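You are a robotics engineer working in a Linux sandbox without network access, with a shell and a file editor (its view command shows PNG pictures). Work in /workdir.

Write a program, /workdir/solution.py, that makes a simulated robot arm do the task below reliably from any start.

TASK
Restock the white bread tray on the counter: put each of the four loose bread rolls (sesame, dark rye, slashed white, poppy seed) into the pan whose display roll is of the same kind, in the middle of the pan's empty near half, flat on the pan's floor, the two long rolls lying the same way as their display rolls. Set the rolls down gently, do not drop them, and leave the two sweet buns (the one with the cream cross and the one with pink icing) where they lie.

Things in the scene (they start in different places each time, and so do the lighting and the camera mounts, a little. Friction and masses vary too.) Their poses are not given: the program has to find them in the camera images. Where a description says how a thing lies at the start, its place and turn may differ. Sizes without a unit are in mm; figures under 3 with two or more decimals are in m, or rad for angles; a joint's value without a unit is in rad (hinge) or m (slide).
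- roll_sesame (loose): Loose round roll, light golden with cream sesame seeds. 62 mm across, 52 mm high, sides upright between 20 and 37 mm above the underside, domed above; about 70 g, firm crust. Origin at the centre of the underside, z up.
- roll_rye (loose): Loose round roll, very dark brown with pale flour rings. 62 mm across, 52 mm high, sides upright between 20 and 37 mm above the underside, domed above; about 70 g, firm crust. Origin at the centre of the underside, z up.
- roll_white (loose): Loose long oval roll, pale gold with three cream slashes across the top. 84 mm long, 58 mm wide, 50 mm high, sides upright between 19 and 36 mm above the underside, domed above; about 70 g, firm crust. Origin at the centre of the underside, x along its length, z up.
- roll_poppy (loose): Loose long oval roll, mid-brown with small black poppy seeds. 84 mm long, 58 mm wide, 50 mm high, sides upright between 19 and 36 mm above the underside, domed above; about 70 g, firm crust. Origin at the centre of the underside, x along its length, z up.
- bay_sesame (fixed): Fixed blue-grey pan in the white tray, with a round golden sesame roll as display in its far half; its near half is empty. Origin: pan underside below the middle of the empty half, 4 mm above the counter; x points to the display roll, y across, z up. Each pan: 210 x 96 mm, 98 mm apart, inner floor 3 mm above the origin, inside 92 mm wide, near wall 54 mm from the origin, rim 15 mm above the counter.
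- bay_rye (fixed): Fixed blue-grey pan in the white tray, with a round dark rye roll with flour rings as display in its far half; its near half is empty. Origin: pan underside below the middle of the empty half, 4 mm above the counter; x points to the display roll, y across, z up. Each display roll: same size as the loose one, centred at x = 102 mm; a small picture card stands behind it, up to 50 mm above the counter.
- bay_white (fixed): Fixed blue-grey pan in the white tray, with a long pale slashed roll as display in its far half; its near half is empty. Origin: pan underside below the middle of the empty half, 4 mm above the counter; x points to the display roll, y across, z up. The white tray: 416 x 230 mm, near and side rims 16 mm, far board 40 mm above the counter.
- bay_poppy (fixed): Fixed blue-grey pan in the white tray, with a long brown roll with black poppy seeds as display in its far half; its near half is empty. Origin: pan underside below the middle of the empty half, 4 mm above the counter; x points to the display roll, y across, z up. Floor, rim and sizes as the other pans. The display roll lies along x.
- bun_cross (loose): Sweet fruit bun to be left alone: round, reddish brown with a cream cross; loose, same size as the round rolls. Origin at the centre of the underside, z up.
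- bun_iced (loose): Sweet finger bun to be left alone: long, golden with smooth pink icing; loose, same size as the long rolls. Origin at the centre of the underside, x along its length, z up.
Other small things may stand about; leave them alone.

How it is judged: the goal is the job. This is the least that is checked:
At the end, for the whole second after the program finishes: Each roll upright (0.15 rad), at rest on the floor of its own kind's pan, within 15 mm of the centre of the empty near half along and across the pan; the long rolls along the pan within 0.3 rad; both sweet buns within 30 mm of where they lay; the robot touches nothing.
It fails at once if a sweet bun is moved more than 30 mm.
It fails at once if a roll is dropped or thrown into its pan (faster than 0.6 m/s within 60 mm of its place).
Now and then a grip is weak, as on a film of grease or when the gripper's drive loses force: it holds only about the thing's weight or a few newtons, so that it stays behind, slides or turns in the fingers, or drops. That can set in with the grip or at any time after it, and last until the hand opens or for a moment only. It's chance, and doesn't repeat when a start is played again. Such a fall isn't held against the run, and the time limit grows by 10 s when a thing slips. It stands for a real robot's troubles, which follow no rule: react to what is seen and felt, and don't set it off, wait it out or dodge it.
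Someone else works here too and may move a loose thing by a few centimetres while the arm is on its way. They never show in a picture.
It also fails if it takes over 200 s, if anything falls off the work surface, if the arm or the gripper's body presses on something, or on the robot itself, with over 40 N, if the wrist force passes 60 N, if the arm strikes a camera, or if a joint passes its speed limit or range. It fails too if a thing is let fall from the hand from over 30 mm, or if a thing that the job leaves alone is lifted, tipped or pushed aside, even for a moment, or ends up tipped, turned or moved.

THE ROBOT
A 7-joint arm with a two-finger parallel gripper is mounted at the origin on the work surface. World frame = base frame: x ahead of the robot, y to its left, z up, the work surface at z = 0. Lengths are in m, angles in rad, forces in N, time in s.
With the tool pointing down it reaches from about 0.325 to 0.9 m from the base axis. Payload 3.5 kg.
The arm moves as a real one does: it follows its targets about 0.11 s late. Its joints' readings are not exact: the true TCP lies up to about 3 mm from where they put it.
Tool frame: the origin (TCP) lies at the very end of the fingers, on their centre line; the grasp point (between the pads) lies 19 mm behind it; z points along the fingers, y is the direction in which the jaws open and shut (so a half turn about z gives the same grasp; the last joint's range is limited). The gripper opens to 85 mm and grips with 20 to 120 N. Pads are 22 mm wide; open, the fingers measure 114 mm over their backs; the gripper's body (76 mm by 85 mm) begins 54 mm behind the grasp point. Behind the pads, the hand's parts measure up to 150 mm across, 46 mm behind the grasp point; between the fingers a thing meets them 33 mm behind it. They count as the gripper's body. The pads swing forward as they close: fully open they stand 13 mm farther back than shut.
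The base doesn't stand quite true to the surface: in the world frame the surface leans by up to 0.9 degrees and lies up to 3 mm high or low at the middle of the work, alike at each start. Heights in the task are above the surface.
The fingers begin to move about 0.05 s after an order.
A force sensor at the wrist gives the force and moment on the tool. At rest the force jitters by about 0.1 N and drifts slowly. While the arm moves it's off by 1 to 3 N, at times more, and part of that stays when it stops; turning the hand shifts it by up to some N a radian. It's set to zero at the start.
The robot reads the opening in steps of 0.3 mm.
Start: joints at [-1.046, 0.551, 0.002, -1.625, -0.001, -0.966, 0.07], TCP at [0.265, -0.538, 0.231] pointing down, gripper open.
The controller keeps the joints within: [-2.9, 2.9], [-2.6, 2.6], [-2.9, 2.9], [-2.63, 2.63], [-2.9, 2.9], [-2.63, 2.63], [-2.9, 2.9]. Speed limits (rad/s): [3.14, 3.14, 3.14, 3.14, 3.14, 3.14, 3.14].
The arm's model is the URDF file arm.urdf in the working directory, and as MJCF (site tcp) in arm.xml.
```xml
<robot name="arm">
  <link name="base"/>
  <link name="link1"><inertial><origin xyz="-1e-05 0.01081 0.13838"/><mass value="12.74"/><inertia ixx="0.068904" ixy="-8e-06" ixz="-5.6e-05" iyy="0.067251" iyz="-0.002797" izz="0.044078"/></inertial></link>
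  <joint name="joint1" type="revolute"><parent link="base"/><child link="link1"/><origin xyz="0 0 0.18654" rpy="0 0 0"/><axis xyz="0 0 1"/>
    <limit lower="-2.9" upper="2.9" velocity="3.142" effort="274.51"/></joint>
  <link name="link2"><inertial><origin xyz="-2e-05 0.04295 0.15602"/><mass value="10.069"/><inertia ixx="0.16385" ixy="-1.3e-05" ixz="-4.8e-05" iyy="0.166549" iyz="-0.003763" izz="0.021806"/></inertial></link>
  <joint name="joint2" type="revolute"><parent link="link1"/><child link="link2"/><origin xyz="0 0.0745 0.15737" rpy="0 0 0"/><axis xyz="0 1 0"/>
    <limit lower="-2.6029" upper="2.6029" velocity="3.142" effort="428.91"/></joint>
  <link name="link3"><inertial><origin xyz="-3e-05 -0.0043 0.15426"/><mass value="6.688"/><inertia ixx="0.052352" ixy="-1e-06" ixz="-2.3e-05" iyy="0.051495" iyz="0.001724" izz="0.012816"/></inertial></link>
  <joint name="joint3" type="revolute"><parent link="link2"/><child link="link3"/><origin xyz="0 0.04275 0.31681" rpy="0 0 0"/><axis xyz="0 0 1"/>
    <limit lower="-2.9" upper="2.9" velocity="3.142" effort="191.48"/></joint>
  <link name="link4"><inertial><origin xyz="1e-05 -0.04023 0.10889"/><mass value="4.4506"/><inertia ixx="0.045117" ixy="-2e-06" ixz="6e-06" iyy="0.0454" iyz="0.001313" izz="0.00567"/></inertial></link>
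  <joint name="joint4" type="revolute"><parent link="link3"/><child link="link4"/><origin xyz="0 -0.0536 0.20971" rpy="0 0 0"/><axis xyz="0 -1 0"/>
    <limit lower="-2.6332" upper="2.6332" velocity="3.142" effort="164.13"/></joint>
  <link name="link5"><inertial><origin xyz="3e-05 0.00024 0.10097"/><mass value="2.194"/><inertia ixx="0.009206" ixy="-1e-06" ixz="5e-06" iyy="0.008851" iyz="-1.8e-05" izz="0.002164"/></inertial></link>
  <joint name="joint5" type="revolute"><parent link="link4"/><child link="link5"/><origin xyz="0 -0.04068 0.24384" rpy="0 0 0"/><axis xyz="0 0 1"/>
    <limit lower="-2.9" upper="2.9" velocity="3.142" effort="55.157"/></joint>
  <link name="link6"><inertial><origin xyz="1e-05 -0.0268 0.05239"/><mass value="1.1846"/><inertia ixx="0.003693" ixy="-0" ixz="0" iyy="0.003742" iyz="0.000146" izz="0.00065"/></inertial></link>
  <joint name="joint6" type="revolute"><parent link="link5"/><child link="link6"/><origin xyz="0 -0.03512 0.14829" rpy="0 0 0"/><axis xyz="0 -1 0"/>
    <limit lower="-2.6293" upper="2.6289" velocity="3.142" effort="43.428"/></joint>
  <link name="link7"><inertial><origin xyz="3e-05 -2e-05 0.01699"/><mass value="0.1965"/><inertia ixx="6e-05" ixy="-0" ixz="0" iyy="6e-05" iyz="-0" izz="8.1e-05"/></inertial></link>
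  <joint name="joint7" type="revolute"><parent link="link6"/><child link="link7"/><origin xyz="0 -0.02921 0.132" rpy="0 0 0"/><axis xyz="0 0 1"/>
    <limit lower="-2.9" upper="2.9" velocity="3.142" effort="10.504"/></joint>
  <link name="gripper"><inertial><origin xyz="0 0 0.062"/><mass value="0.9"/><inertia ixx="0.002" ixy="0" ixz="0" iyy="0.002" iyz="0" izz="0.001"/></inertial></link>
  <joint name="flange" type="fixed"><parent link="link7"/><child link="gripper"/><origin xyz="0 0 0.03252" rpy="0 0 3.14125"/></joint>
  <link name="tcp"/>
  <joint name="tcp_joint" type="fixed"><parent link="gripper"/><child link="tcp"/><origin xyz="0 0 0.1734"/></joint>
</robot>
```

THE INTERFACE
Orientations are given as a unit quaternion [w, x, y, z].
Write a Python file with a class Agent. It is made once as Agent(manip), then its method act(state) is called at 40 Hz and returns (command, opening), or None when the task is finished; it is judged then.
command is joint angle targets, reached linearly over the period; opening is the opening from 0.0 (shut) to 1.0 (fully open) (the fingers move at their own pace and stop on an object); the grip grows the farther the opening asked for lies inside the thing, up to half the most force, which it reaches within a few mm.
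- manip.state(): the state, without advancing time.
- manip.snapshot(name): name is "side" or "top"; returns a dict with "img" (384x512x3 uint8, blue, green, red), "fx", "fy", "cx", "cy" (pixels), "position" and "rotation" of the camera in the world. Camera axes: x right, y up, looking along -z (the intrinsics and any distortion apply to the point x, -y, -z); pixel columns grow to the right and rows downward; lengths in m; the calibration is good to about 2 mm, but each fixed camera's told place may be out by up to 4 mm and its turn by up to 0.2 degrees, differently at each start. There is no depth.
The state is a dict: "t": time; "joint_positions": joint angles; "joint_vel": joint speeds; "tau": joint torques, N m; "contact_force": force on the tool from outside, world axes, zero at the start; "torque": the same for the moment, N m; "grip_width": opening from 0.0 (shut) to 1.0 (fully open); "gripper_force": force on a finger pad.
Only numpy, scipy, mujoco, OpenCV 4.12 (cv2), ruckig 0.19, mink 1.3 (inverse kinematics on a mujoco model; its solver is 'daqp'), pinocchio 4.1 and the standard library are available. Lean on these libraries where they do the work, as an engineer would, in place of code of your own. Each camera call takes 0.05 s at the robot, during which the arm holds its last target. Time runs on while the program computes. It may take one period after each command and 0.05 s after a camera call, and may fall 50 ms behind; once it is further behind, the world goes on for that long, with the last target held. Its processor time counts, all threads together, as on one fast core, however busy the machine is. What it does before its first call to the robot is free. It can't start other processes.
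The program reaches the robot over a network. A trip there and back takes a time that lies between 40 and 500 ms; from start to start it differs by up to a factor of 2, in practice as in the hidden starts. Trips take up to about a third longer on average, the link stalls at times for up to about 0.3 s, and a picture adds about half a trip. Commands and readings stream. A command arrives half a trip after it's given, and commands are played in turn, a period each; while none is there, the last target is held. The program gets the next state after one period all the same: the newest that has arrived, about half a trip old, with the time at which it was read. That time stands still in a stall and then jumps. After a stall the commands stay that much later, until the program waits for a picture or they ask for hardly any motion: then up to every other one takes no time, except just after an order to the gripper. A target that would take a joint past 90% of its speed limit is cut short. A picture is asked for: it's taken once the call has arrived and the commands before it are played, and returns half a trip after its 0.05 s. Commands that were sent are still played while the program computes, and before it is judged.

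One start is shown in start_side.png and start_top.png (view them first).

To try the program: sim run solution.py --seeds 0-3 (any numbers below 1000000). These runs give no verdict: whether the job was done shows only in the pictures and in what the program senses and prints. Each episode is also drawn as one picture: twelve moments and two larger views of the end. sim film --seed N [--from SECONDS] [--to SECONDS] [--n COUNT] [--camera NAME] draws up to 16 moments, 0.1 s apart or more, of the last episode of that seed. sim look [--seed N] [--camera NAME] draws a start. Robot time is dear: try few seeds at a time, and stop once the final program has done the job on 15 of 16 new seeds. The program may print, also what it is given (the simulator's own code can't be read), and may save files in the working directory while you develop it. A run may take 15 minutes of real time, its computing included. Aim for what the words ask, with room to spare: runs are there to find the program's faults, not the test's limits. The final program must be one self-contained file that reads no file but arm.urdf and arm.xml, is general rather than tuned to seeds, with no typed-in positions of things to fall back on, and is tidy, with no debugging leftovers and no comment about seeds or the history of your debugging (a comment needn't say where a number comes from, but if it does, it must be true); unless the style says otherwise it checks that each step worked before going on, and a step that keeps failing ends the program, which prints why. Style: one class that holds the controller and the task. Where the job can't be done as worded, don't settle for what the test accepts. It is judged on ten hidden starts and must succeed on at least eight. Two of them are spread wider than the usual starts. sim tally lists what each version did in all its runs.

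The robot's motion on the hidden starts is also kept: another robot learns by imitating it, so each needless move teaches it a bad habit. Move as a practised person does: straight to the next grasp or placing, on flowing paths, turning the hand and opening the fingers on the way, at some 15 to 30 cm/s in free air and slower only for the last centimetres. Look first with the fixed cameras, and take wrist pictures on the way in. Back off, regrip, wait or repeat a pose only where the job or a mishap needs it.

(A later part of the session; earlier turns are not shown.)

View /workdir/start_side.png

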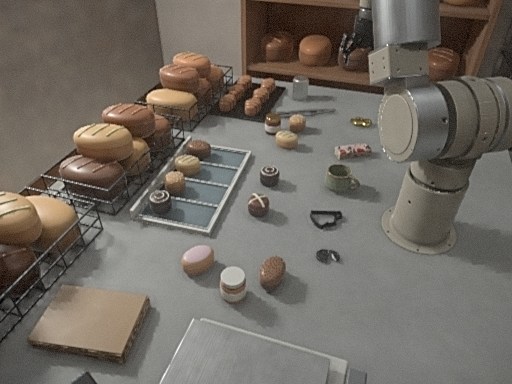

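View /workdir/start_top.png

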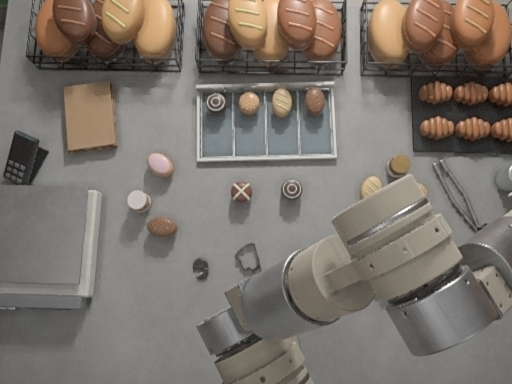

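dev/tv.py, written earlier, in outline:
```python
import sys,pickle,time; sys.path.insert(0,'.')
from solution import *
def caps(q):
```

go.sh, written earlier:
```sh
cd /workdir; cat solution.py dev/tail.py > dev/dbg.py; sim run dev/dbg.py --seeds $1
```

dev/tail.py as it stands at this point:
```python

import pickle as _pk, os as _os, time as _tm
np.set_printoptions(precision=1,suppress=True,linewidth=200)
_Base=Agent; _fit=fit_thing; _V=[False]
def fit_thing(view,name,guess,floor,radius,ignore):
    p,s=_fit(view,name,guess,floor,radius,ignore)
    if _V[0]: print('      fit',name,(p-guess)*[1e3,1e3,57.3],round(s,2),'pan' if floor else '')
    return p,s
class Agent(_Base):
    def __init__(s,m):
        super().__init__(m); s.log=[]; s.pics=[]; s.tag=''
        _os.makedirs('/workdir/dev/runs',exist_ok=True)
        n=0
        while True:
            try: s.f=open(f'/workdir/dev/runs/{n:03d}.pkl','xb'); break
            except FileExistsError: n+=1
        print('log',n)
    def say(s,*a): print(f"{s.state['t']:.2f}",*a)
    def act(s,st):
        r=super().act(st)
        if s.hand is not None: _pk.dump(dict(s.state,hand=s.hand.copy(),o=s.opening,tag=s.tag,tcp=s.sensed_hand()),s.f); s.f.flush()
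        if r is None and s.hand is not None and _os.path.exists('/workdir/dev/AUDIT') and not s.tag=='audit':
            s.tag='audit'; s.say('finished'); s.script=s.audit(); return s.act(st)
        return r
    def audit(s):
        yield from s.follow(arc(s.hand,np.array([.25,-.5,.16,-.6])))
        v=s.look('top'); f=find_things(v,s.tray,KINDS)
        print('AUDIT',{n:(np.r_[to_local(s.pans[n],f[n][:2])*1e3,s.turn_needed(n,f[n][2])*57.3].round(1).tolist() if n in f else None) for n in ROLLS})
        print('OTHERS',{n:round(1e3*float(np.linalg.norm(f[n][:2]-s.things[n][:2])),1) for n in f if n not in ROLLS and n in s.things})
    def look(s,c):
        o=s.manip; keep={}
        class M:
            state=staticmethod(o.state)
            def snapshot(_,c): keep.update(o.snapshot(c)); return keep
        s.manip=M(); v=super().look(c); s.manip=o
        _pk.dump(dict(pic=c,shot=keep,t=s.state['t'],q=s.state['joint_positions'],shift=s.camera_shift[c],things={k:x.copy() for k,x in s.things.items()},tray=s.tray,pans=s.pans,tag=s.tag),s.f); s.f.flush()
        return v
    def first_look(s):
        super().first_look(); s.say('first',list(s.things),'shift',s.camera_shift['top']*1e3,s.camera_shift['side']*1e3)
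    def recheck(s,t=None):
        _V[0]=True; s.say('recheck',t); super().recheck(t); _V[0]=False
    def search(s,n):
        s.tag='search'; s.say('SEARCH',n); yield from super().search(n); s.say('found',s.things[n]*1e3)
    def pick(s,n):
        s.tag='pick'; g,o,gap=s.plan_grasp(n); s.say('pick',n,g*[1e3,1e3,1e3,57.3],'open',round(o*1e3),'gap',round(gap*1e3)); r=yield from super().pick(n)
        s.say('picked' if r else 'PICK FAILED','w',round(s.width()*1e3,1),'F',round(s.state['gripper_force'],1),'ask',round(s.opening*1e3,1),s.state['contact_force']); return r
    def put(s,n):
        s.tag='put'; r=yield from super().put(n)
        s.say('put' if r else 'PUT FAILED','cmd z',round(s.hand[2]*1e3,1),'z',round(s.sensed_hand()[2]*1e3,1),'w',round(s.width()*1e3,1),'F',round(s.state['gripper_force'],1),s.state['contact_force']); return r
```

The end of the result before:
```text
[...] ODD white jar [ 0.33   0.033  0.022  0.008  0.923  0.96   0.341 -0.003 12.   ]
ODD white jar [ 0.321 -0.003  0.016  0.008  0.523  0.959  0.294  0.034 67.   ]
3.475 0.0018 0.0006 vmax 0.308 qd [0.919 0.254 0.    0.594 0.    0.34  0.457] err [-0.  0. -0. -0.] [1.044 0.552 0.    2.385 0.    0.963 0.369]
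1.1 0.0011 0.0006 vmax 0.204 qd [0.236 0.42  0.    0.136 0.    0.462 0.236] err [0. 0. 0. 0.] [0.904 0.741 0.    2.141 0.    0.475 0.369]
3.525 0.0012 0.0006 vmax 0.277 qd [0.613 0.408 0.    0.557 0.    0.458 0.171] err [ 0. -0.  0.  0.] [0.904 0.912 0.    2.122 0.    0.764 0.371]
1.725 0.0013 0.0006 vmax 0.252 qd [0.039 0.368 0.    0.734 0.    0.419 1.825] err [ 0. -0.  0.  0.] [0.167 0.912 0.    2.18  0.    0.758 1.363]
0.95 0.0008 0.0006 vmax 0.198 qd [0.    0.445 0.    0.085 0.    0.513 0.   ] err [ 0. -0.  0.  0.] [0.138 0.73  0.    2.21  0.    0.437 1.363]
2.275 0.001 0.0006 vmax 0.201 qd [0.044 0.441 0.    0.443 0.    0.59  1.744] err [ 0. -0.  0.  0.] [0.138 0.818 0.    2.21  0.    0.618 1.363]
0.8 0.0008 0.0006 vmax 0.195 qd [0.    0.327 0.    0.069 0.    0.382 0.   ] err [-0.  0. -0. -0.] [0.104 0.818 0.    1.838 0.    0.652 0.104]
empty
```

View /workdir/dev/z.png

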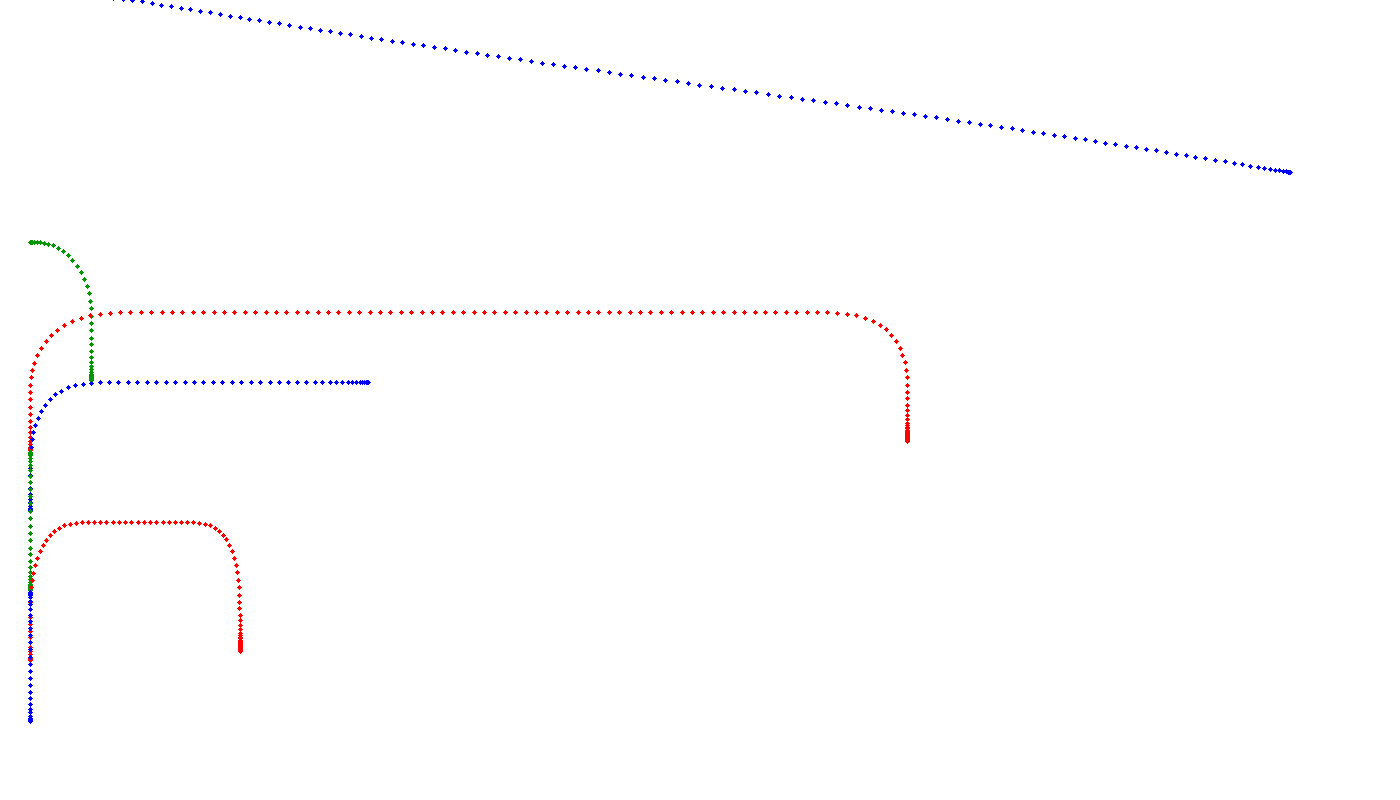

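```bash
cd /workdir; bash dev/go.sh 1-2
```

```text
seed 1: stopped at 125.17 s: the program stopped with an error, or used up its computing time (125.17 s, 0.3 s of it while the program computed)
  peaks (forces smoothed over 0.04 s; joint_speed as a share of its limit): {'wrist_N': 15.45, 'joint_speed': 0.47}
  printed:
    Traceback (most recent call last):
      File "/workdir/dev/dbg.py", line 725, in act
        r=super().act(st)
      File "/workdir/dev/dbg.py", line 448, in act
        next(self.script)
        ~~~~^^^^^^^^^^^^^
      File "/workdir/dev/dbg.py", line 696, in restock
        yield from self.search(name)
      File "/workdir/dev/dbg.py", line 748, in search
        s.tag='search'; s.say('SEARCH',n); yield from super().search(n); s.say('found',s.things[n]*1e3)
                                           ^^^^^^^^^^^^^^^^^^^^^^^^^^^^
      File "/workdir/dev/dbg.py", line 567, in search
        self.survey(self.look("top"))
                    ~~~~~~~~~^^^^^^^
      File "/workdir/dev/dbg.py", line 741, in look
        _pk.dump(dict(pic=c,shot=keep,t=s.state['t'],q=s.state['joint_positions'],shift=s.camera_shift[c],things={k:x.copy() for k,x in s.things.items()},tray=s.tray,pans=s.pans,tag=s.tag),s.f); s.f.flush()
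        ~~~~~~~~^^^^^^^^^^^^^^^^^^^^^^^^^^^^^^^^^^^^^^^^^^^^^^^^^^^^^^^^^^^^^^^^^^^^^^^^^^^^^^^^^^^^^^^^^^^^^^^^^^^^^^^^^^^^^^^^^^^^^^^^^^^^^^^^^^^^^^^^^^^^^^^^^^^^^^^^^^^^^^^^^^^^^^^^^^^^^^^^^
    OSError: [Errno 27] File too large
    log 3
    1.23 first ['sesame', 'rye', 'white', 'poppy', 'cross bun', 'gold jar', 'white jar'] shift [ 0.5 -1.1 -0.5 -1.1 -0.5  0.3] [-0.5  1.1 -0.3 -0.2 -0.2 -0.6]
    1.23 pick sesame [458.5  27.8  13.    6.1] open 85 gap 62
    3.86 recheck sesame
          fit sesame [0.1 0.4 0. ] 0.92 
          fit poppy [ 0.2 -1.7 -1.8] 0.93 
          fit white [-0.3  2.1  3.4] 0.93 
          fit rye [ 0.2 -1.7  0. ] 0.88 
    6.29 picked w 60.4 F 12.9 ask 60.3 [-0.3  1.3  8.3]
    9.41 put cmd z 19.0 z 20.7 w 60.4 F 13.1 [-0.5  1.8 10.7]
    9.41 pick white [476.7 247.9  13.  -54.4] open 85 gap 218
    11.83 recheck white
          fit white [-0.3  2.1  2.8] 0.93 
          fit poppy [ 0.1 -1.6 -2.6] 0.91 
          fit rye [ 0.1 -2.   0. ] 0.88 
    14.58 picked w 56.3 F 6.8 ask 55.9 [-0.4  1.1  5.1]
    18.11 put cmd z 19.0 z 20.6 w 56.0 F 12.6 [-0.7  1.  10.6]
    18.11 pick rye [382.1 244.6  13.    6.1] open 85 gap 43
    20.26 recheck rye
          fit rye [ 0.  -1.9  0. ] 0.88 
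          fit poppy [ 0.2 -1.7 -2.6] 0.92 
          fit white [ 3.3  9.9 14.5] 0.94 pan
          fit sesame [1.3 3.  0. ] 0.81 pan
    22.81 picked w 60.4 F 11.7 ask 60.2 [-0.1  1.6  6. ]
    26.39 put cmd z 19.0 z 20.4 w 60.4 F 12.7 [-0.6  1.  11.2]
    26.39 pick poppy [330.2 340.3  13.   -6.9] open 85 gap 115
    28.57 recheck poppy
          fit poppy [-0.2 -1.1 -2.6] 0.92 
          fit sesame [0.4 5.9 0. ] 0.81 pan
          fit rye [-1.   7.1  0. ] 0.87 pan
    31.97 picked w 55.7 F 16.4 ask 55.5 [0.2 1.1 4.4]
    35.57 put cmd z 19.0 z 19.6 w 55.7 F 15.5 [-0.3  0.8  5.5]
    35.57 pick white [ 605.4 -104.8   20.    18.4] open 74 gap 31
    37.07 recheck white
          fit white [-1.8  2.5 -8.5] 0.91 pan
          fit poppy [ 0.1  8.1 -8.4] 0.89 pan
          fit sesame [-1.2 15.8  0. ] 0.91 pan
          fit rye [-0.9  6.   0. ] 0.87 pan
    39.71 picked w 56.3 F 5.3 ask 55.8 [0.1 1.1 3.8]
    42.17 put cmd z 19.0 z 20.7 w 56.0 F 12.9 [-1.2  2.  12.7]
    42.17 SEARCH sesame
    46.48 found [ 611.1 -199.7    0. ]
    46.48 pick sesame [ 611.1 -199.7   20.    51.1] open 85 gap 137
    48.81 recheck sesame
          fit sesame [-1.1  1.4  0. ] 0.92 pan
          fit poppy [-2.3 -0.5 -9.4] 0.9 pan
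          fit white [-3.   8.  -5.5] 0.96 pan
          fit rye [-1.   6.6  0. ] 0.88 pan
    51.72 picked w 60.4 F 11.3 ask 60.2 [0.3 1.2 4.5]
    54.14 put cmd z 19.0 z 21.0 w 60.4 F 13.2 [-1.1  2.2 15.5]
    54.14 SEARCH white
    58.62 found [ 598.7 -105.2  -29.7]
    59.34 recheck None
          fit poppy [ -0.4   0.3 -21.5] 0.91 pan
    60.18 SEARCH poppy
    60.88 found [581.3  91.1 146.4]
    60.88 recheck None
          fit poppy [ -0.3   0.2 -20.4] 0.9 pan
    61.60 SEARCH poppy
    62.25 found [581.3  91.  152.2]
    62.25 recheck None
          fit poppy [ -0.4   0.5 -22.1] 0.9 pan
    62.88 SEARCH poppy
    63.53 found [581.3  91.1 147.1]
    63.53 recheck None
          fit poppy [ -0.5   0.6 -21.9] 0.91 pan
    64.16 SEARCH poppy
    64.84 found [581.3  91.1 145. ]
    64.84 recheck None
          fit poppy [ -0.4   0.3 -20.8] 0.9 pan
    65.53 SEARCH poppy
    66.14 found [581.3  91.1 148. ]
    66.14 recheck None
          fit poppy [ -0.4   0.4 -20.5] 0.91 pan
    66.86 SEARCH poppy
    67.53 found [581.3  91.2 145.2]
    67.53 recheck None
          fit poppy [ -0.3   0.2 -20.4] 0.9 pan
    68.22 SEARCH poppy
    68.78 found [581.3  91.2 142.5]
    68.78 recheck None
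          fit poppy [ -0.4   0.4 -21.3] 0.9 pan
    69.56 SEARCH poppy
    70.23 found [581.3  91.1 145.9]
    70.23 recheck None
          fit poppy [ -0.6   0.7 -21.3] 0.91 pan
    70.96 SEARCH poppy
    71.61 found [581.3  91.1 145.8]
    71.61 recheck None
          fit poppy [ -0.3   0.6 -22.6] 0.9 pan
    72.23 SEARCH poppy
    72.94 found [581.4  91.1 146.3]
    72.94 recheck None
          fit poppy [ -0.6   0.7 -21.5] 0.91 pan
    73.59 SEARCH poppy
    74.25 found [581.3  91.1 147. ]
    74.25 recheck None
          fit poppy [ -0.5   0.5 -21.5] 0.9 pan
    75.01 SEARCH poppy
    75.67 found [581.3  91.2 144.3]
    75.67 recheck None
          fit poppy [ -0.3   0.2 -20.2] 0.9 pan
    76.32 SEARCH poppy
    76.98 found [581.2  91.1 145.3]
    76.98 recheck None
          fit poppy [ -0.3   0.1 -20.7] 0.9 pan
    77.72 SEARCH poppy
    78.35 found [581.3  91.1 144.2]
    78.35 recheck None
          fit poppy [ -0.5   0.5 -21.3] 0.91 pan
    79.00 SEARCH poppy
    79.63 found [581.2  91.1 144.6]
    79.63 recheck None
          fit poppy [ -0.5   0.3 -20.2] 0.91 pan
    80.38 SEARCH poppy
    81.00 found [581.4  91.  149.8]
    81.00 recheck None
          fit poppy [ -0.5   0.3 -20.4] 0.9 pan
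    81.64 SEARCH poppy
    82.48 found [581.2  91.1 143.6]
    82.48 recheck None
          fit poppy [ -0.2   0.4 -21.8] 0.9 pan
    83.22 SEARCH poppy
    83.92 found [581.2  91.1 145.8]
    83.92 recheck None
          fit poppy [ -0.3   0.4 -21. ] 0.9 pan
    84.60 SEARCH poppy
    85.23 found [581.3  91.2 143.1]
    85.23 recheck None
          fit poppy [ -0.6   0.4 -21.3] 0.91 pan
    85.88 SEARCH poppy
    86.56 found [581.3  91.1 147.1]
    86.56 recheck None
          fit poppy [ -0.4   0.4 -21.1] 0.9 pan
    87.30 SEARCH poppy
    87.95 found [581.3  91.1 147. ]
    87.95 recheck None
          fit poppy [ -0.4   0.5 -21.3] 0.91 pan
    88.67 SEARCH poppy
    89.36 found [581.2  91.2 142. ]
    89.36 recheck None
          fit poppy [ -0.2   0.2 -20.2] 0.9 pan
    90.07 SEARCH poppy
    90.79 found [581.2  91.1 148.1]
    90.79 recheck None
          fit poppy [ -0.4   0.6 -21.5] 0.9 pan
    91.48 SEARCH poppy
    92.14 found [581.3  91.2 144.7]
    92.14 recheck None
          fit poppy [ -0.5   0.3 -21.3] 0.91 pan
    92.79 SEARCH poppy
    93.58 found [581.3  91.1 147. ]
    93.58 recheck None
          fit poppy [ -0.4   0.1 -19.8] 0.9 pan
    94.28 SEARCH poppy
    94.97 found [581.3  91.  151.2]
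    94.97 recheck None
          fit poppy [ -0.4   0.4 -21. ] 0.9 pan
    95.61 SEARCH poppy
    96.28 found [581.3  91.2 144.1]
    96.28 recheck None
          fit poppy [ -0.5   0.4 -21.3] 0.91 pan
    96.92 SEARCH poppy
    97.61 found [581.3  91.1 148.5]
    97.61 recheck None
          fit poppy [ -0.5   0.3 -19.3] 0.9 pan
    98.23 SEARCH poppy
    98.91 found [581.3  91.  150.4]
    98.91 recheck None
          fit poppy [ -0.6   0.4 -20.3] 0.91 pan
    99.56 SEARCH poppy
    100.12 found [581.4  91.1 143.9]
    100.12 recheck None
          fit poppy [ -0.5   0.4 -21.2] 0.91 pan
    100.90 SEARCH poppy
    101.64 found [581.3  91.1 149.8]
    101.64 recheck None
          fit poppy [ -0.4   0.6 -21.4] 0.91 pan
    102.31 SEARCH poppy
    102.94 found [581.3  91.1 147.6]
    102.94 recheck None
          fit poppy [ -0.5   0.5 -21.4] 0.91 pan
    103.63 SEARCH poppy
    104.32 found [581.3  91.1 146. ]
    104.32 recheck None
          fit poppy [ -0.4   0.5 -21.3] 0.91 pan
    104.99 SEARCH poppy
    105.66 found [581.2  91.2 136.9]
    105.66 recheck None
          fit poppy [ -0.3   0.8 -20.5] 0.91 pan
    106.38 SEARCH poppy
    107.05 found [581.3  91.1 146.8]
    107.05 recheck None
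          fit poppy [ -0.5   0.5 -20.9] 0.9 pan
    107.76 SEARCH poppy
    108.38 found [581.3  91.1 146.2]
    108.38 recheck None
          fit poppy [ -0.4   0.4 -21.7] 0.91 pan
    109.09 SEARCH poppy
    109.69 found [581.3  91.1 144.6]
    109.69 recheck None
          fit poppy [ -0.4   0.4 -20.5] 0.9 pan
    110.37 SEARCH poppy
    111.04 found [581.3  91.1 144.7]
    111.04 recheck None
          fit poppy [ -0.5   0.7 -21.4] 0.9 pan
    111.67 SEARCH poppy
    112.34 found [581.3  91.1 149. ]
    112.34 recheck None
          fit poppy [ -0.4   0.3 -21.6] 0.9 pan
    113.08 SEARCH poppy
    113.88 found [581.3  91.1 146.4]
    113.88 recheck None
          fit poppy [ -0.4   0.5 -20.6] 0.9 pan
    114.52 SEARCH poppy
    115.22 found [581.2  91.1 143.9]
    115.22 recheck None
          fit poppy [ -0.3   0.6 -21.7] 0.91 pan
    115.88 SEARCH poppy
    116.58 found [581.4  91.  151.7]
    116.58 recheck None
          fit poppy [ -0.4   0.5 -20.6] 0.9 pan
    117.23 SEARCH poppy
    117.92 found [581.3  91.1 146.5]
    117.92 recheck None
          fit poppy [ -0.4   0.5 -21.6] 0.9 pan
    118.69 SEARCH poppy
    119.46 found [581.4  91.  152.7]
    119.46 recheck None
          fit poppy [ -0.5   0.5 -21.6] 0.91 pan
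    120.12 SEARCH poppy
    120.77 found [581.3  91.1 145.6]
    120.77 recheck None
          fit poppy [ -0.4   0.3 -21.3] 0.91 pan
    121.50 SEARCH poppy
    122.17 found [581.2  91.2 137.9]
    122.17 recheck None
          fit poppy [ -0.3   0.6 -21.1] 0.9 pan
    122.88 SEARCH poppy
    123.62 found [581.3  91.2 143.6]
    123.62 recheck None
          fit poppy [ -0.6   0.3 -19.6] 0.9 pan
    124.27 SEARCH poppy
seed 2: ran (44.98 s, 0.42 s of it while the program computed)
  peaks (forces smoothed over 0.04 s; joint_speed as a share of its limit): {'wrist_N': 12.21, 'joint_speed': 0.54}; upsets: ['roll_sesame was moved 19 mm at 8.3 s']
  printed:
    log 2
    1.37 first ['sesame', 'rye', 'white', 'poppy', 'cross bun', 'gold jar', 'white jar'] shift [ 0.1  0.8 -0.1  0.5 -0.2  1.7] [-0.1 -0.8  1.1 -1.1 -0.4 -1.9]
    1.37 pick white [ 552.1 -317.3   13.    32.5] open 85 gap 113
    3.13 recheck white
          fit white [-0.1  3.4 -5.1] 0.93 
          fit rye [-1.  -1.1  0. ] 0.88 
          fit sesame [ 0.6 -0.3  0. ] 0.95 
          fit poppy [-0.4 -1.3  7.8] 0.89 
    5.79 picked w 56.7 F 15.0 ask 56.4 [0.6 0.4 2.3]
    9.45 put cmd z 19.0 z 20.7 w 56.7 F 15.6 [-1.1  1.2 10.9]
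    9.45 pick sesame [460.1 148.   13.   -5.6] open 85 gap 84
    10.71 recheck sesame
          fit sesame [16.9 -7.8  0. ] 0.88 
          fit rye [-1.  -1.1  0. ] 0.88 
          fit white [-4.8  7.7  2.2] 0.85 pan
          fit poppy [-1.1 -0.3  8.5] 0.97 
    14.03 picked w 59.7 F 20.5 ask 59.8 [-0.3  1.5  8.7]
    17.46 put cmd z 19.0 z 20.5 w 59.7 F 14.3 [-0.7  1.2 11.7]
    17.46 pick poppy [464.6 -52.5  13.   68.3] open 85 gap 70
    18.97 recheck poppy
          fit poppy [-0.1 -1.2  7.5] 0.89 
          fit rye [-1.  -1.1  0. ] 0.88 
          fit sesame [1.8 6.6 0. ] 0.93 pan
    22.48 picked w 55.7 F 14.9 ask 55.4 [0.5 0.9 4.4]
    25.52 put cmd z 19.0 z 20.3 w 55.7 F 15.0 [-0.4  1.9 10.4]
    25.52 pick rye [499.9 289.   13.   -5.6] open 85 gap 556
    27.93 recheck rye
          fit rye [-1.  -1.1  0. ] 0.88 
          fit sesame [0.5 7.6 0. ] 0.91 pan
          fit poppy [1.9 3.4 0.4] 0.92 pan
    30.63 picked w 60.4 F 10.9 ask 60.2 [-1.1  0.7  7. ]
    34.25 put cmd z 19.0 z 20.6 w 60.4 F 12.6 [-1.1  0.7 12.1]
    34.25 SEARCH white
    38.77 found [605.7 109.4 -26.6]
    39.41 recheck None
          fit rye [1.  5.4 0. ] 0.86 pan
          fit sesame [1.5 8.8 0. ] 0.91 pan
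          fit white [-0.2  2.9  4.8] 0.88 pan
          fit poppy [ 1.2  2.3 -3.6] 0.83 pan
    40.12 SEARCH sesame
    40.95 found [593.1 -86.1   0. ]
    40.95 recheck None
          fit rye [0.9 5.3 0. ] 0.89 pan
          fit sesame [-3.  5.  0.] 0.9 pan
          fit white [-0.1  2.7  3.4] 0.89 pan
          fit poppy [1.6 3.3 3.4] 0.93 pan
    41.57 finished
    AUDIT {'sesame': [3.2, 4.5, 0.0], 'rye': [2.2, 5.1, 0.0], 'white': [-2.5, 4.8, -5.2], 'poppy': [2.0, 3.7, 1.2]}
    OTHERS {'cross bun': 0.2, 'gold jar': 0.3, 'white jar': 0.1}
seed 1 drawn, picture: /workdir/pics/film_10_1.png
seed 2 drawn, picture: /workdir/pics/film_10_2.png
2 run
```

View /workdir/pics/film_10_1.png

```bash
cd /workdir; cat > dev/show.py <<'E'
from tv import *
def load(n):
    f=open(f'dev/runs/{n:03d}.pkl','rb'); L=[]
    try:
        while True: L.append(pickle.load(f))
    except Exception: pass
    return [l for l in L if 'pic' not in l],[l for l in L if 'pic' in l]
def vw(p): return shifted(make_view(p['shot'],caps(p['q'])),p['shift'])
if __name__=='__main__':
    log,pics=load(int(sys.argv[1])); out=[]
    for p in pics:
        if float(sys.argv[2])<=p['t']<=float(sys.argv[3]) and p['tray'] is not None:
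            v=vw(p); th=[(n,x,PAN_FLOOR*in_tray(p['tray'],x[:2])) for n,x in p['things'].items()]
            o=draw(p['shot']['img'],v,th,3); o=o[240:840,380:1180] if p['pic']=='top' else o[300:900,380:1180]
            cv2.putText(o,f"{p['t']:.1f}",(5,20),0,.7,(0,255,255),2); out.append(o)
    out=out[:6]; out+=[out[0]*0]*(len(out)%2)
    cv2.imwrite('dev/z.png',np.vstack([np.hstack(out[i:i+2]) for i in range(0,len(out),2)]))
E
cd dev; cd ..; PYTHONPATH=dev python dev/show.py 3 19 47
```

View /workdir/dev/z.png

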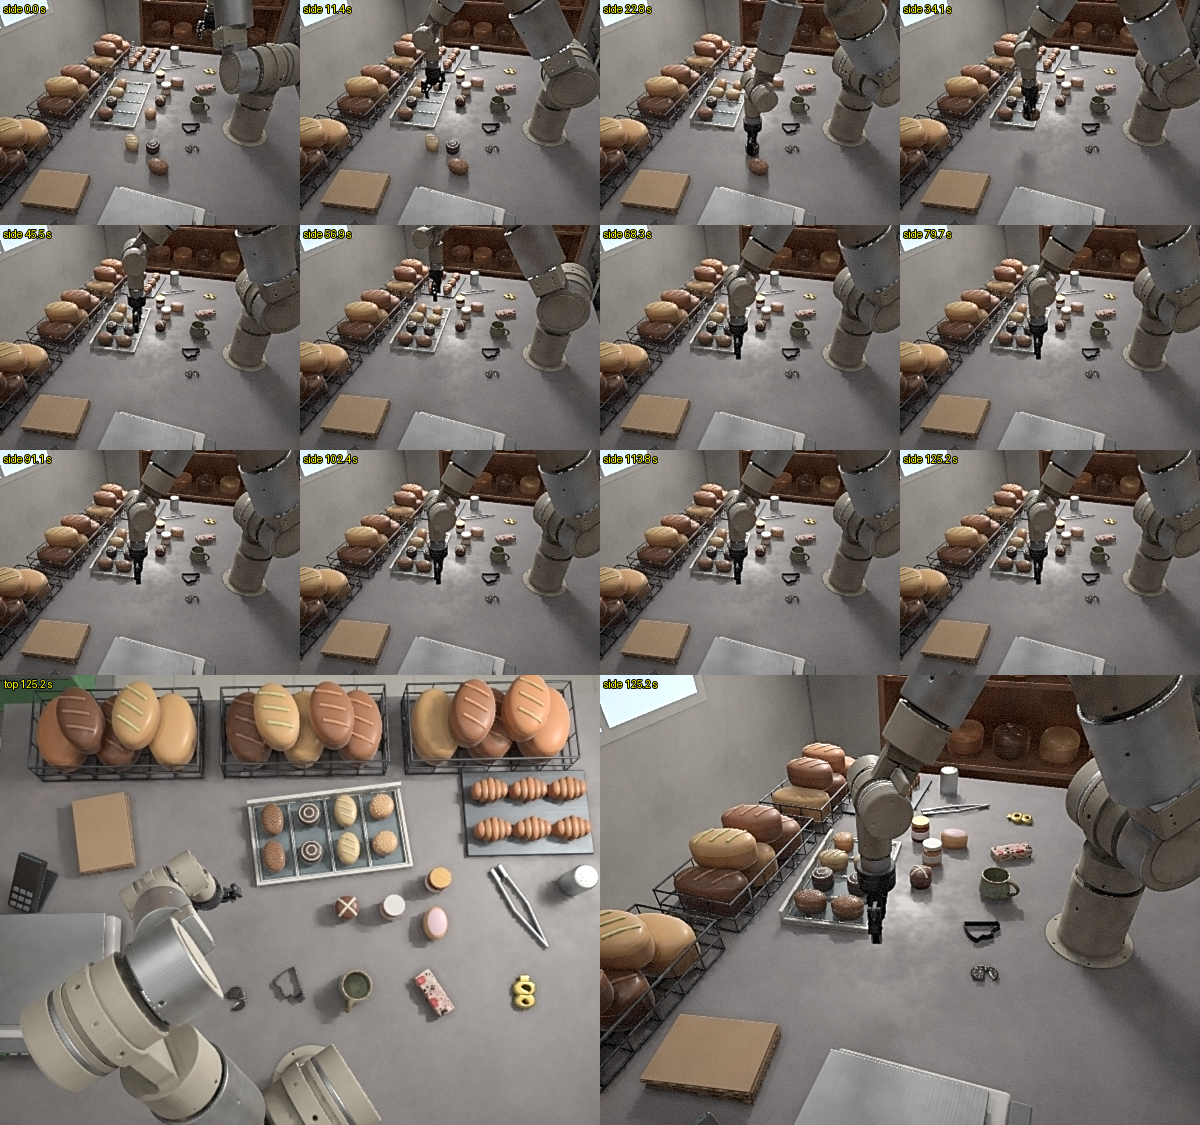

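```text
Traceback (most recent call last):
  File "/workdir/dev/show.py", line 1, in <module>
    from tv import *
  File "/workdir/dev/tv.py", line 2, in <module>
    from solution import *
  File "/workdir/solution.py", line 9, in <module>
    import cv2
ModuleNotFoundError: No module named 'cv2'
```

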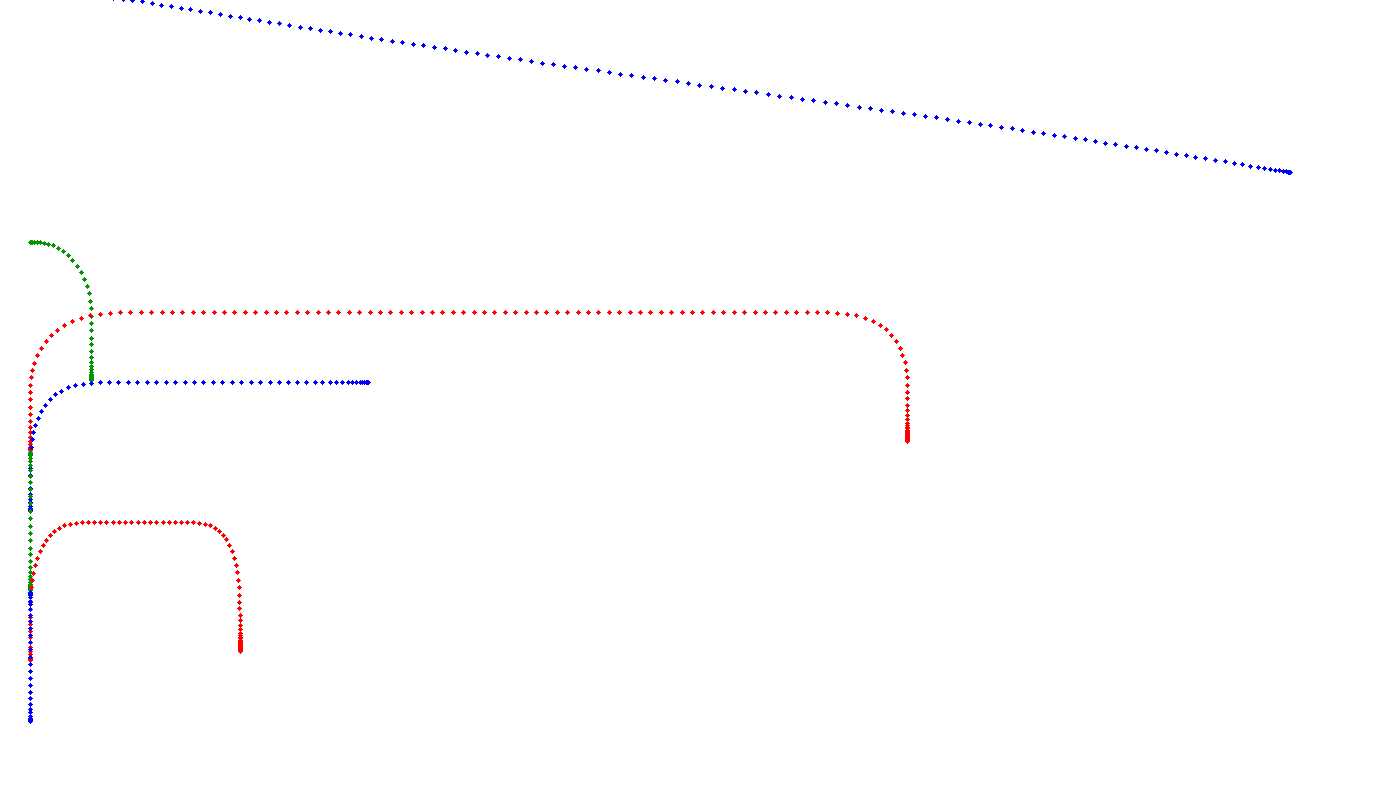

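```bash
cd /workdir; python dev/show.py 3 19 47; python - <<'E'
import sys; sys.path.insert(0,'dev')
from show import *
np.set_printoptions(precision=1,suppress=True,linewidth=200)
log,pics=load(2)
for l in log:
    if 10.5<l['t']<18.3: print(round(l['t'],2),l['hand'][:3]*1e3,l['tcp'][:3]*1e3,l['contact_force'],round(l['o']*1e3,1),round(l['grip_width']*85,1),round(l['gripper_force'],1)) if id(l) in map(id,log[::3]) else 0
E
```

View /workdir/dev/z.png

```text
10.56 [470.  129.9 105. ] [602.2 106.5  82.7] [ 1.7 -0.1 -0.4] 85.0 83.8 0.0
10.62 [467.1 130.5 105. ] [594.8 108.   92.7] [ 2.2  0.4 -0.4] 85.0 84.9 0.0
10.68 [466.7 130.5 105. ] [582.1 110.3 101.3] [ 1.5  0.7 -0.1] 85.0 84.9 0.0
11.53 [467.  130.8 104.5] [467.5 130.5 105.4] [ 0.2  0.1 -0.4] 85.0 84.9 0.0
11.61 [469.  132.7 101.2] [467.2 130.5 105.2] [ 0.1  0.3 -0.2] 85.0 84.9 0.0
11.68 [472.5 136.   93.1] [467.  130.4 105.1] [ 0.1  0.  -0.2] 85.0 84.9 0.0
11.78 [475.7 138.9  80.5] [466.9 130.4 105.1] [0.2 0.2 0. ] 85.0 84.9 0.0
11.85 [477.  140.1  65.9] [466.9 130.4 105. ] [0.4 0.1 0.2] 85.0 84.9 0.0
11.92 [477.1 140.2  51. ] [466.8 130.4 105. ] [0.2 0.3 0.1] 85.0 84.9 0.0
11.99 [477.1 140.2  36.7] [466.8 130.4 105. ] [0.2 0.1 0.1] 85.0 84.9 0.0
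12.09 [477.1 140.2  25.3] [466.9 130.5 104.8] [0.1 0.2 0.3] 85.0 84.9 0.0
12.16 [477.1 140.2  18.6] [467.6 131.4 103.1] [-0.3  0.3  0.3] 85.0 84.9 0.0
12.22 [477.1 140.2  15.6] [470.5 133.8  99.4] [ 1.4 -0.5  1.1] 85.0 84.9 0.0
12.29 [477.1 140.2  14. ] [474.8 137.5  89.8] [ 0.7 -0.7  1.2] 85.0 84.9 0.0
12.32 [477.1 140.2  13.1] [475.9 138.5  85.5] [1.3 0.7 1.1] 85.0 84.9 0.0
12.37 [477.1 140.2  13. ] [477.1 140.   75.8] [-0.1  1.6 -0.2] 60.2 84.9 0.0
12.44 [477.1 140.2  13. ] [477.8 140.9  60.4] [1.5 0.2 0.6] 60.2 84.9 0.0
12.6 [477.1 140.2  13. ] [476.8 140.7  30. ] [-0.6 -0.7 -1.1] 60.2 84.9 0.0
12.65 [477.1 140.2  13. ] [476.3 140.5  22.8] [ 0.4 -0.2  0. ] 60.2 84.9 0.0
12.72 [477.1 140.2  13. ] [475.8 140.3  16.2] [ 1.1 -0.5 -0.2] 60.2 84.9 0.0
12.79 [477.1 140.2  13. ] [476.4 140.6  14.3] [ 0.4  0.7 -0. ] 60.2 84.9 0.0
12.87 [477.1 140.2  13. ] [477.4 140.9  13.9] [0.  0.9 0.5] 60.2 84.9 0.0
12.97 [477.1 140.2  13. ] [477.7 141.1  13.8] [ 0.   0.1 -0. ] 60.2 81.5 0.0
13.05 [477.1 140.2  13. ] [477.7 141.   13.8] [-0.1 -0.1  0.3] 60.2 71.6 0.0
13.13 [477.1 140.2  13. ] [477.5 141.   13.6] [0.2 0.2 0. ] 60.2 60.8 0.0
13.21 [477.1 140.2  13. ] [477.5 141.   13.6] [-0.2  0.5  2.6] 60.2 60.4 2.6
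13.26 [477.1 140.2  13. ] [477.5 141.   13.6] [-0.6  0.9  6.1] 60.2 60.4 2.8
13.33 [477.1 140.2  13. ] [477.5 141.   13.6] [-0.7  1.1  6. ] 60.2 60.4 2.8
13.44 [477.1 140.2  13. ] [477.6 141.   13.5] [-0.4  1.   5.6] 60.2 60.4 2.8
13.52 [477.1 140.2  13. ] [477.6 141.   13.5] [-0.4  1.1  5.7] 59.2 60.4 2.8
13.58 [477.1 140.2  13. ] [477.6 141.   13.5] [-0.5  1.   5.8] 59.2 60.4 2.8
13.66 [477.1 140.2  13. ] [477.6 141.   13.5] [-0.4  1.1  5.8] 59.2 60.4 2.8
13.73 [477.1 140.2  13. ] [477.6 141.   13.5] [-0.4  1.2  5.9] 59.2 60.4 2.8
13.81 [477.1 140.2  13. ] [477.6 141.   13.5] [-0.5  1.2  5.9] 59.2 60.4 2.8
13.88 [477.1 140.2  13. ] [477.6 141.   13.5] [-0.4  1.1  5.7] 59.2 60.4 2.8
13.96 [477.1 140.2  13. ] [477.9 141.   13.8] [1.8 1.2 2.9] 59.2 59.7 19.8
14.03 [477.1 140.2  13. ] [477.9 140.9  13.8] [-0.3  1.5  8.7] 59.8 59.7 20.5
14.11 [477.1 140.2  14.1] [477.9 140.9  13.7] [-0.4  1.9 10.4] 59.8 59.7 20.6
14.19 [477.1 140.2  18.8] [477.9 140.9  13.7] [-0.7  1.5 10.7] 59.8 59.7 20.6
14.27 [477.1 140.2  28.4] [477.9 140.9  13.7] [-0.7  1.5 10.8] 59.8 59.7 20.7
14.33 [477.1 140.2  41.8] [477.9 140.9  13.7] [-0.7  1.7 11.2] 59.8 59.7 20.7
14.41 [477.2 139.9  56.5] [477.9 140.9  13.7] [-0.6  1.4 11.2] 59.8 59.7 20.7
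14.47 [478.5 137.4  71.3] [477.9 140.9  13.7] [-0.8  1.5 11.2] 59.8 59.7 20.7
14.48 [481.6 130.8  85.4] [477.9 140.9  13.7] [-0.8  1.5 11.1] 59.8 59.7 20.7
14.56 [486.9 119.9  96.5] [477.9 140.9  13.7] [-0.6  1.4 11. ] 59.8 59.7 20.7
14.7 [494.3 104.8 102.8] [477.8 140.9  13.8] [1.5 0.6 0.6] 59.8 59.7 13.4
14.78 [502.9  86.9 104.9] [475.6 140.1  15.7] [-0.8  0.4 -1.5] 59.8 59.7 13.4
14.81 [511.9  68.4 105. ] [475.3 139.9  18.4] [ 0.2  0.2 -1.9] 59.8 59.7 13.4
14.88 [521.   49.8 105. ] [474.8 139.8  28.4] [-0.4  0.4 -2.3] 59.8 59.7 13.4
15.0 [530.   31.2 105. ] [476.1 140.1  51.1] [-1.1 -0.4 -0.5] 59.8 59.7 13.4
15.07 [539.   12.7 105. ] [477.3 139.1  66.4] [ 0.   0.3 -0.2] 59.8 59.7 13.4
15.16 [548.   -5.9 105. ] [480.4 133.5  82.8] [-0.6  1.8 -0.4] 59.8 59.7 13.4
15.23 [557.  -24.5 105. ] [485.7 124.2  95.3] [-0.8  1.7  0.4] 59.8 59.7 13.4
15.32 [566.  -42.9 104.9] [493.8 108.6 104. ] [-1.4  1.   2.2] 59.8 59.7 13.4
15.39 [574.3 -60.1 102.8] [502.1  91.1 106.8] [-1.3 -0.1  0.3] 59.8 59.7 13.4
15.45 [581.  -73.9  96.5] [508.7  76.6 107.3] [ 0.2 -0.1  0.7] 59.8 59.7 13.4
15.53 [585.6 -83.4  85.5] [517.2  57.8 107. ] [-0.8 -2.1 -1.7] 59.8 59.7 13.4
15.55 [588.1 -88.5  71.4] [520.1  51.5 106.8] [-0.3  0.5 -0.7] 59.8 59.7 13.4
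15.6 [588.8 -90.   56.7] [526.   39.  106.6] [-1.  -1.   0.3] 59.8 59.7 13.4
15.68 [588.9 -90.1  43.2] [534.9  20.5 106.4] [ 1.1  2.1 -1. ] 59.8 59.7 13.4
15.82 [588.9 -90.1  33.4] [552.8 -16.6 106.3] [-0.   0.6  0.7] 59.8 59.7 13.4
15.88 [588.9 -90.1  28.3] [558.8 -29.  106.2] [-0.   0.6  0.3] 59.8 59.7 13.4
15.95 [588.9 -90.1  26. ] [567.9 -47.2 105.6] [ 3.6 -0.3  0.6] 59.8 59.7 13.4
16.07 [588.9 -90.1  24.2] [580.2 -71.8  99.2] [2.  0.2 0.2] 59.8 59.7 13.4
16.14 [588.9 -90.1  22.5] [584.8 -82.1  88.7] [-1.4 -0.5  0.1] 59.8 59.7 13.4
16.17 [588.9 -90.1  20.7] [585.8 -84.4  84.1] [-0.4 -0.5 -1. ] 59.8 59.7 13.4
16.19 [588.9 -90.1  19.3] [586.5 -86.3  79.3] [ 0.6 -0.9 -0.9] 59.8 59.7 13.4
16.27 [588.9 -90.1  19. ] [587.2 -89.5  64.1] [ 0.5 -0.5 -0.5] 59.8 59.7 13.4
17.32 [588.9 -90.1  19. ] [589.8 -90.2  20.5] [-0.7  1.3 11.6] 76.0 59.7 14.3
17.39 [588.9 -90.1  19. ] [589.8 -90.2  20.5] [-0.8  1.2 11.7] 76.0 59.7 14.3
17.46 [588.9 -90.1  19. ] [589.8 -90.2  20.5] [-0.7  1.2 11.7] 76.0 59.7 14.3
17.53 [588.9 -90.1  20.1] [589.8 -90.2  20.5] [-0.7  1.2 11.6] 76.0 59.7 14.3
17.61 [588.9 -90.1  24.7] [589.8 -90.2  20.5] [-0.8  1.3 11.7] 76.0 59.7 14.3
17.68 [588.9 -90.1  34.1] [589.8 -90.2  20.5] [-0.8  1.3 11.6] 76.0 59.7 14.3
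17.7 [588.8 -90.1  47.4] [589.8 -90.2  20.5] [-0.8  1.2 11.5] 76.0 59.7 14.3
17.73 [588.  -89.9  62. ] [589.9 -90.2  20.4] [ 1.2 -0.4  0.2] 76.0 61.1 0.0
17.81 [585.1 -89.1  76.6] [589.  -90.   19.2] [ 0.1  0.4 -0.4] 85.0 71.3 0.0
17.94 [579.7 -87.5  89.9] [589.  -90.2  19.2] [-0.1  0.  -0.2] 85.0 76.0 0.0
18.04 [571.6 -85.3  99.3] [589.1 -90.3  19.2] [ 0.  -0.2  0.1] 85.0 76.0 0.0
18.12 [560.9 -82.2 103.9] [589.  -90.3  19.2] [ 0.5  0.2 -0.2] 85.0 76.0 0.0
18.2 [548.6 -78.8 105. ] [587.7 -90.1  21. ] [ 0.5 -0.5 -1.1] 85.0 76.0 0.0
18.27 [535.7 -75.2 105. ] [586.9 -90.1  27.8] [ 1.2  0.7 -0.8] 85.0 76.0 0.0
```

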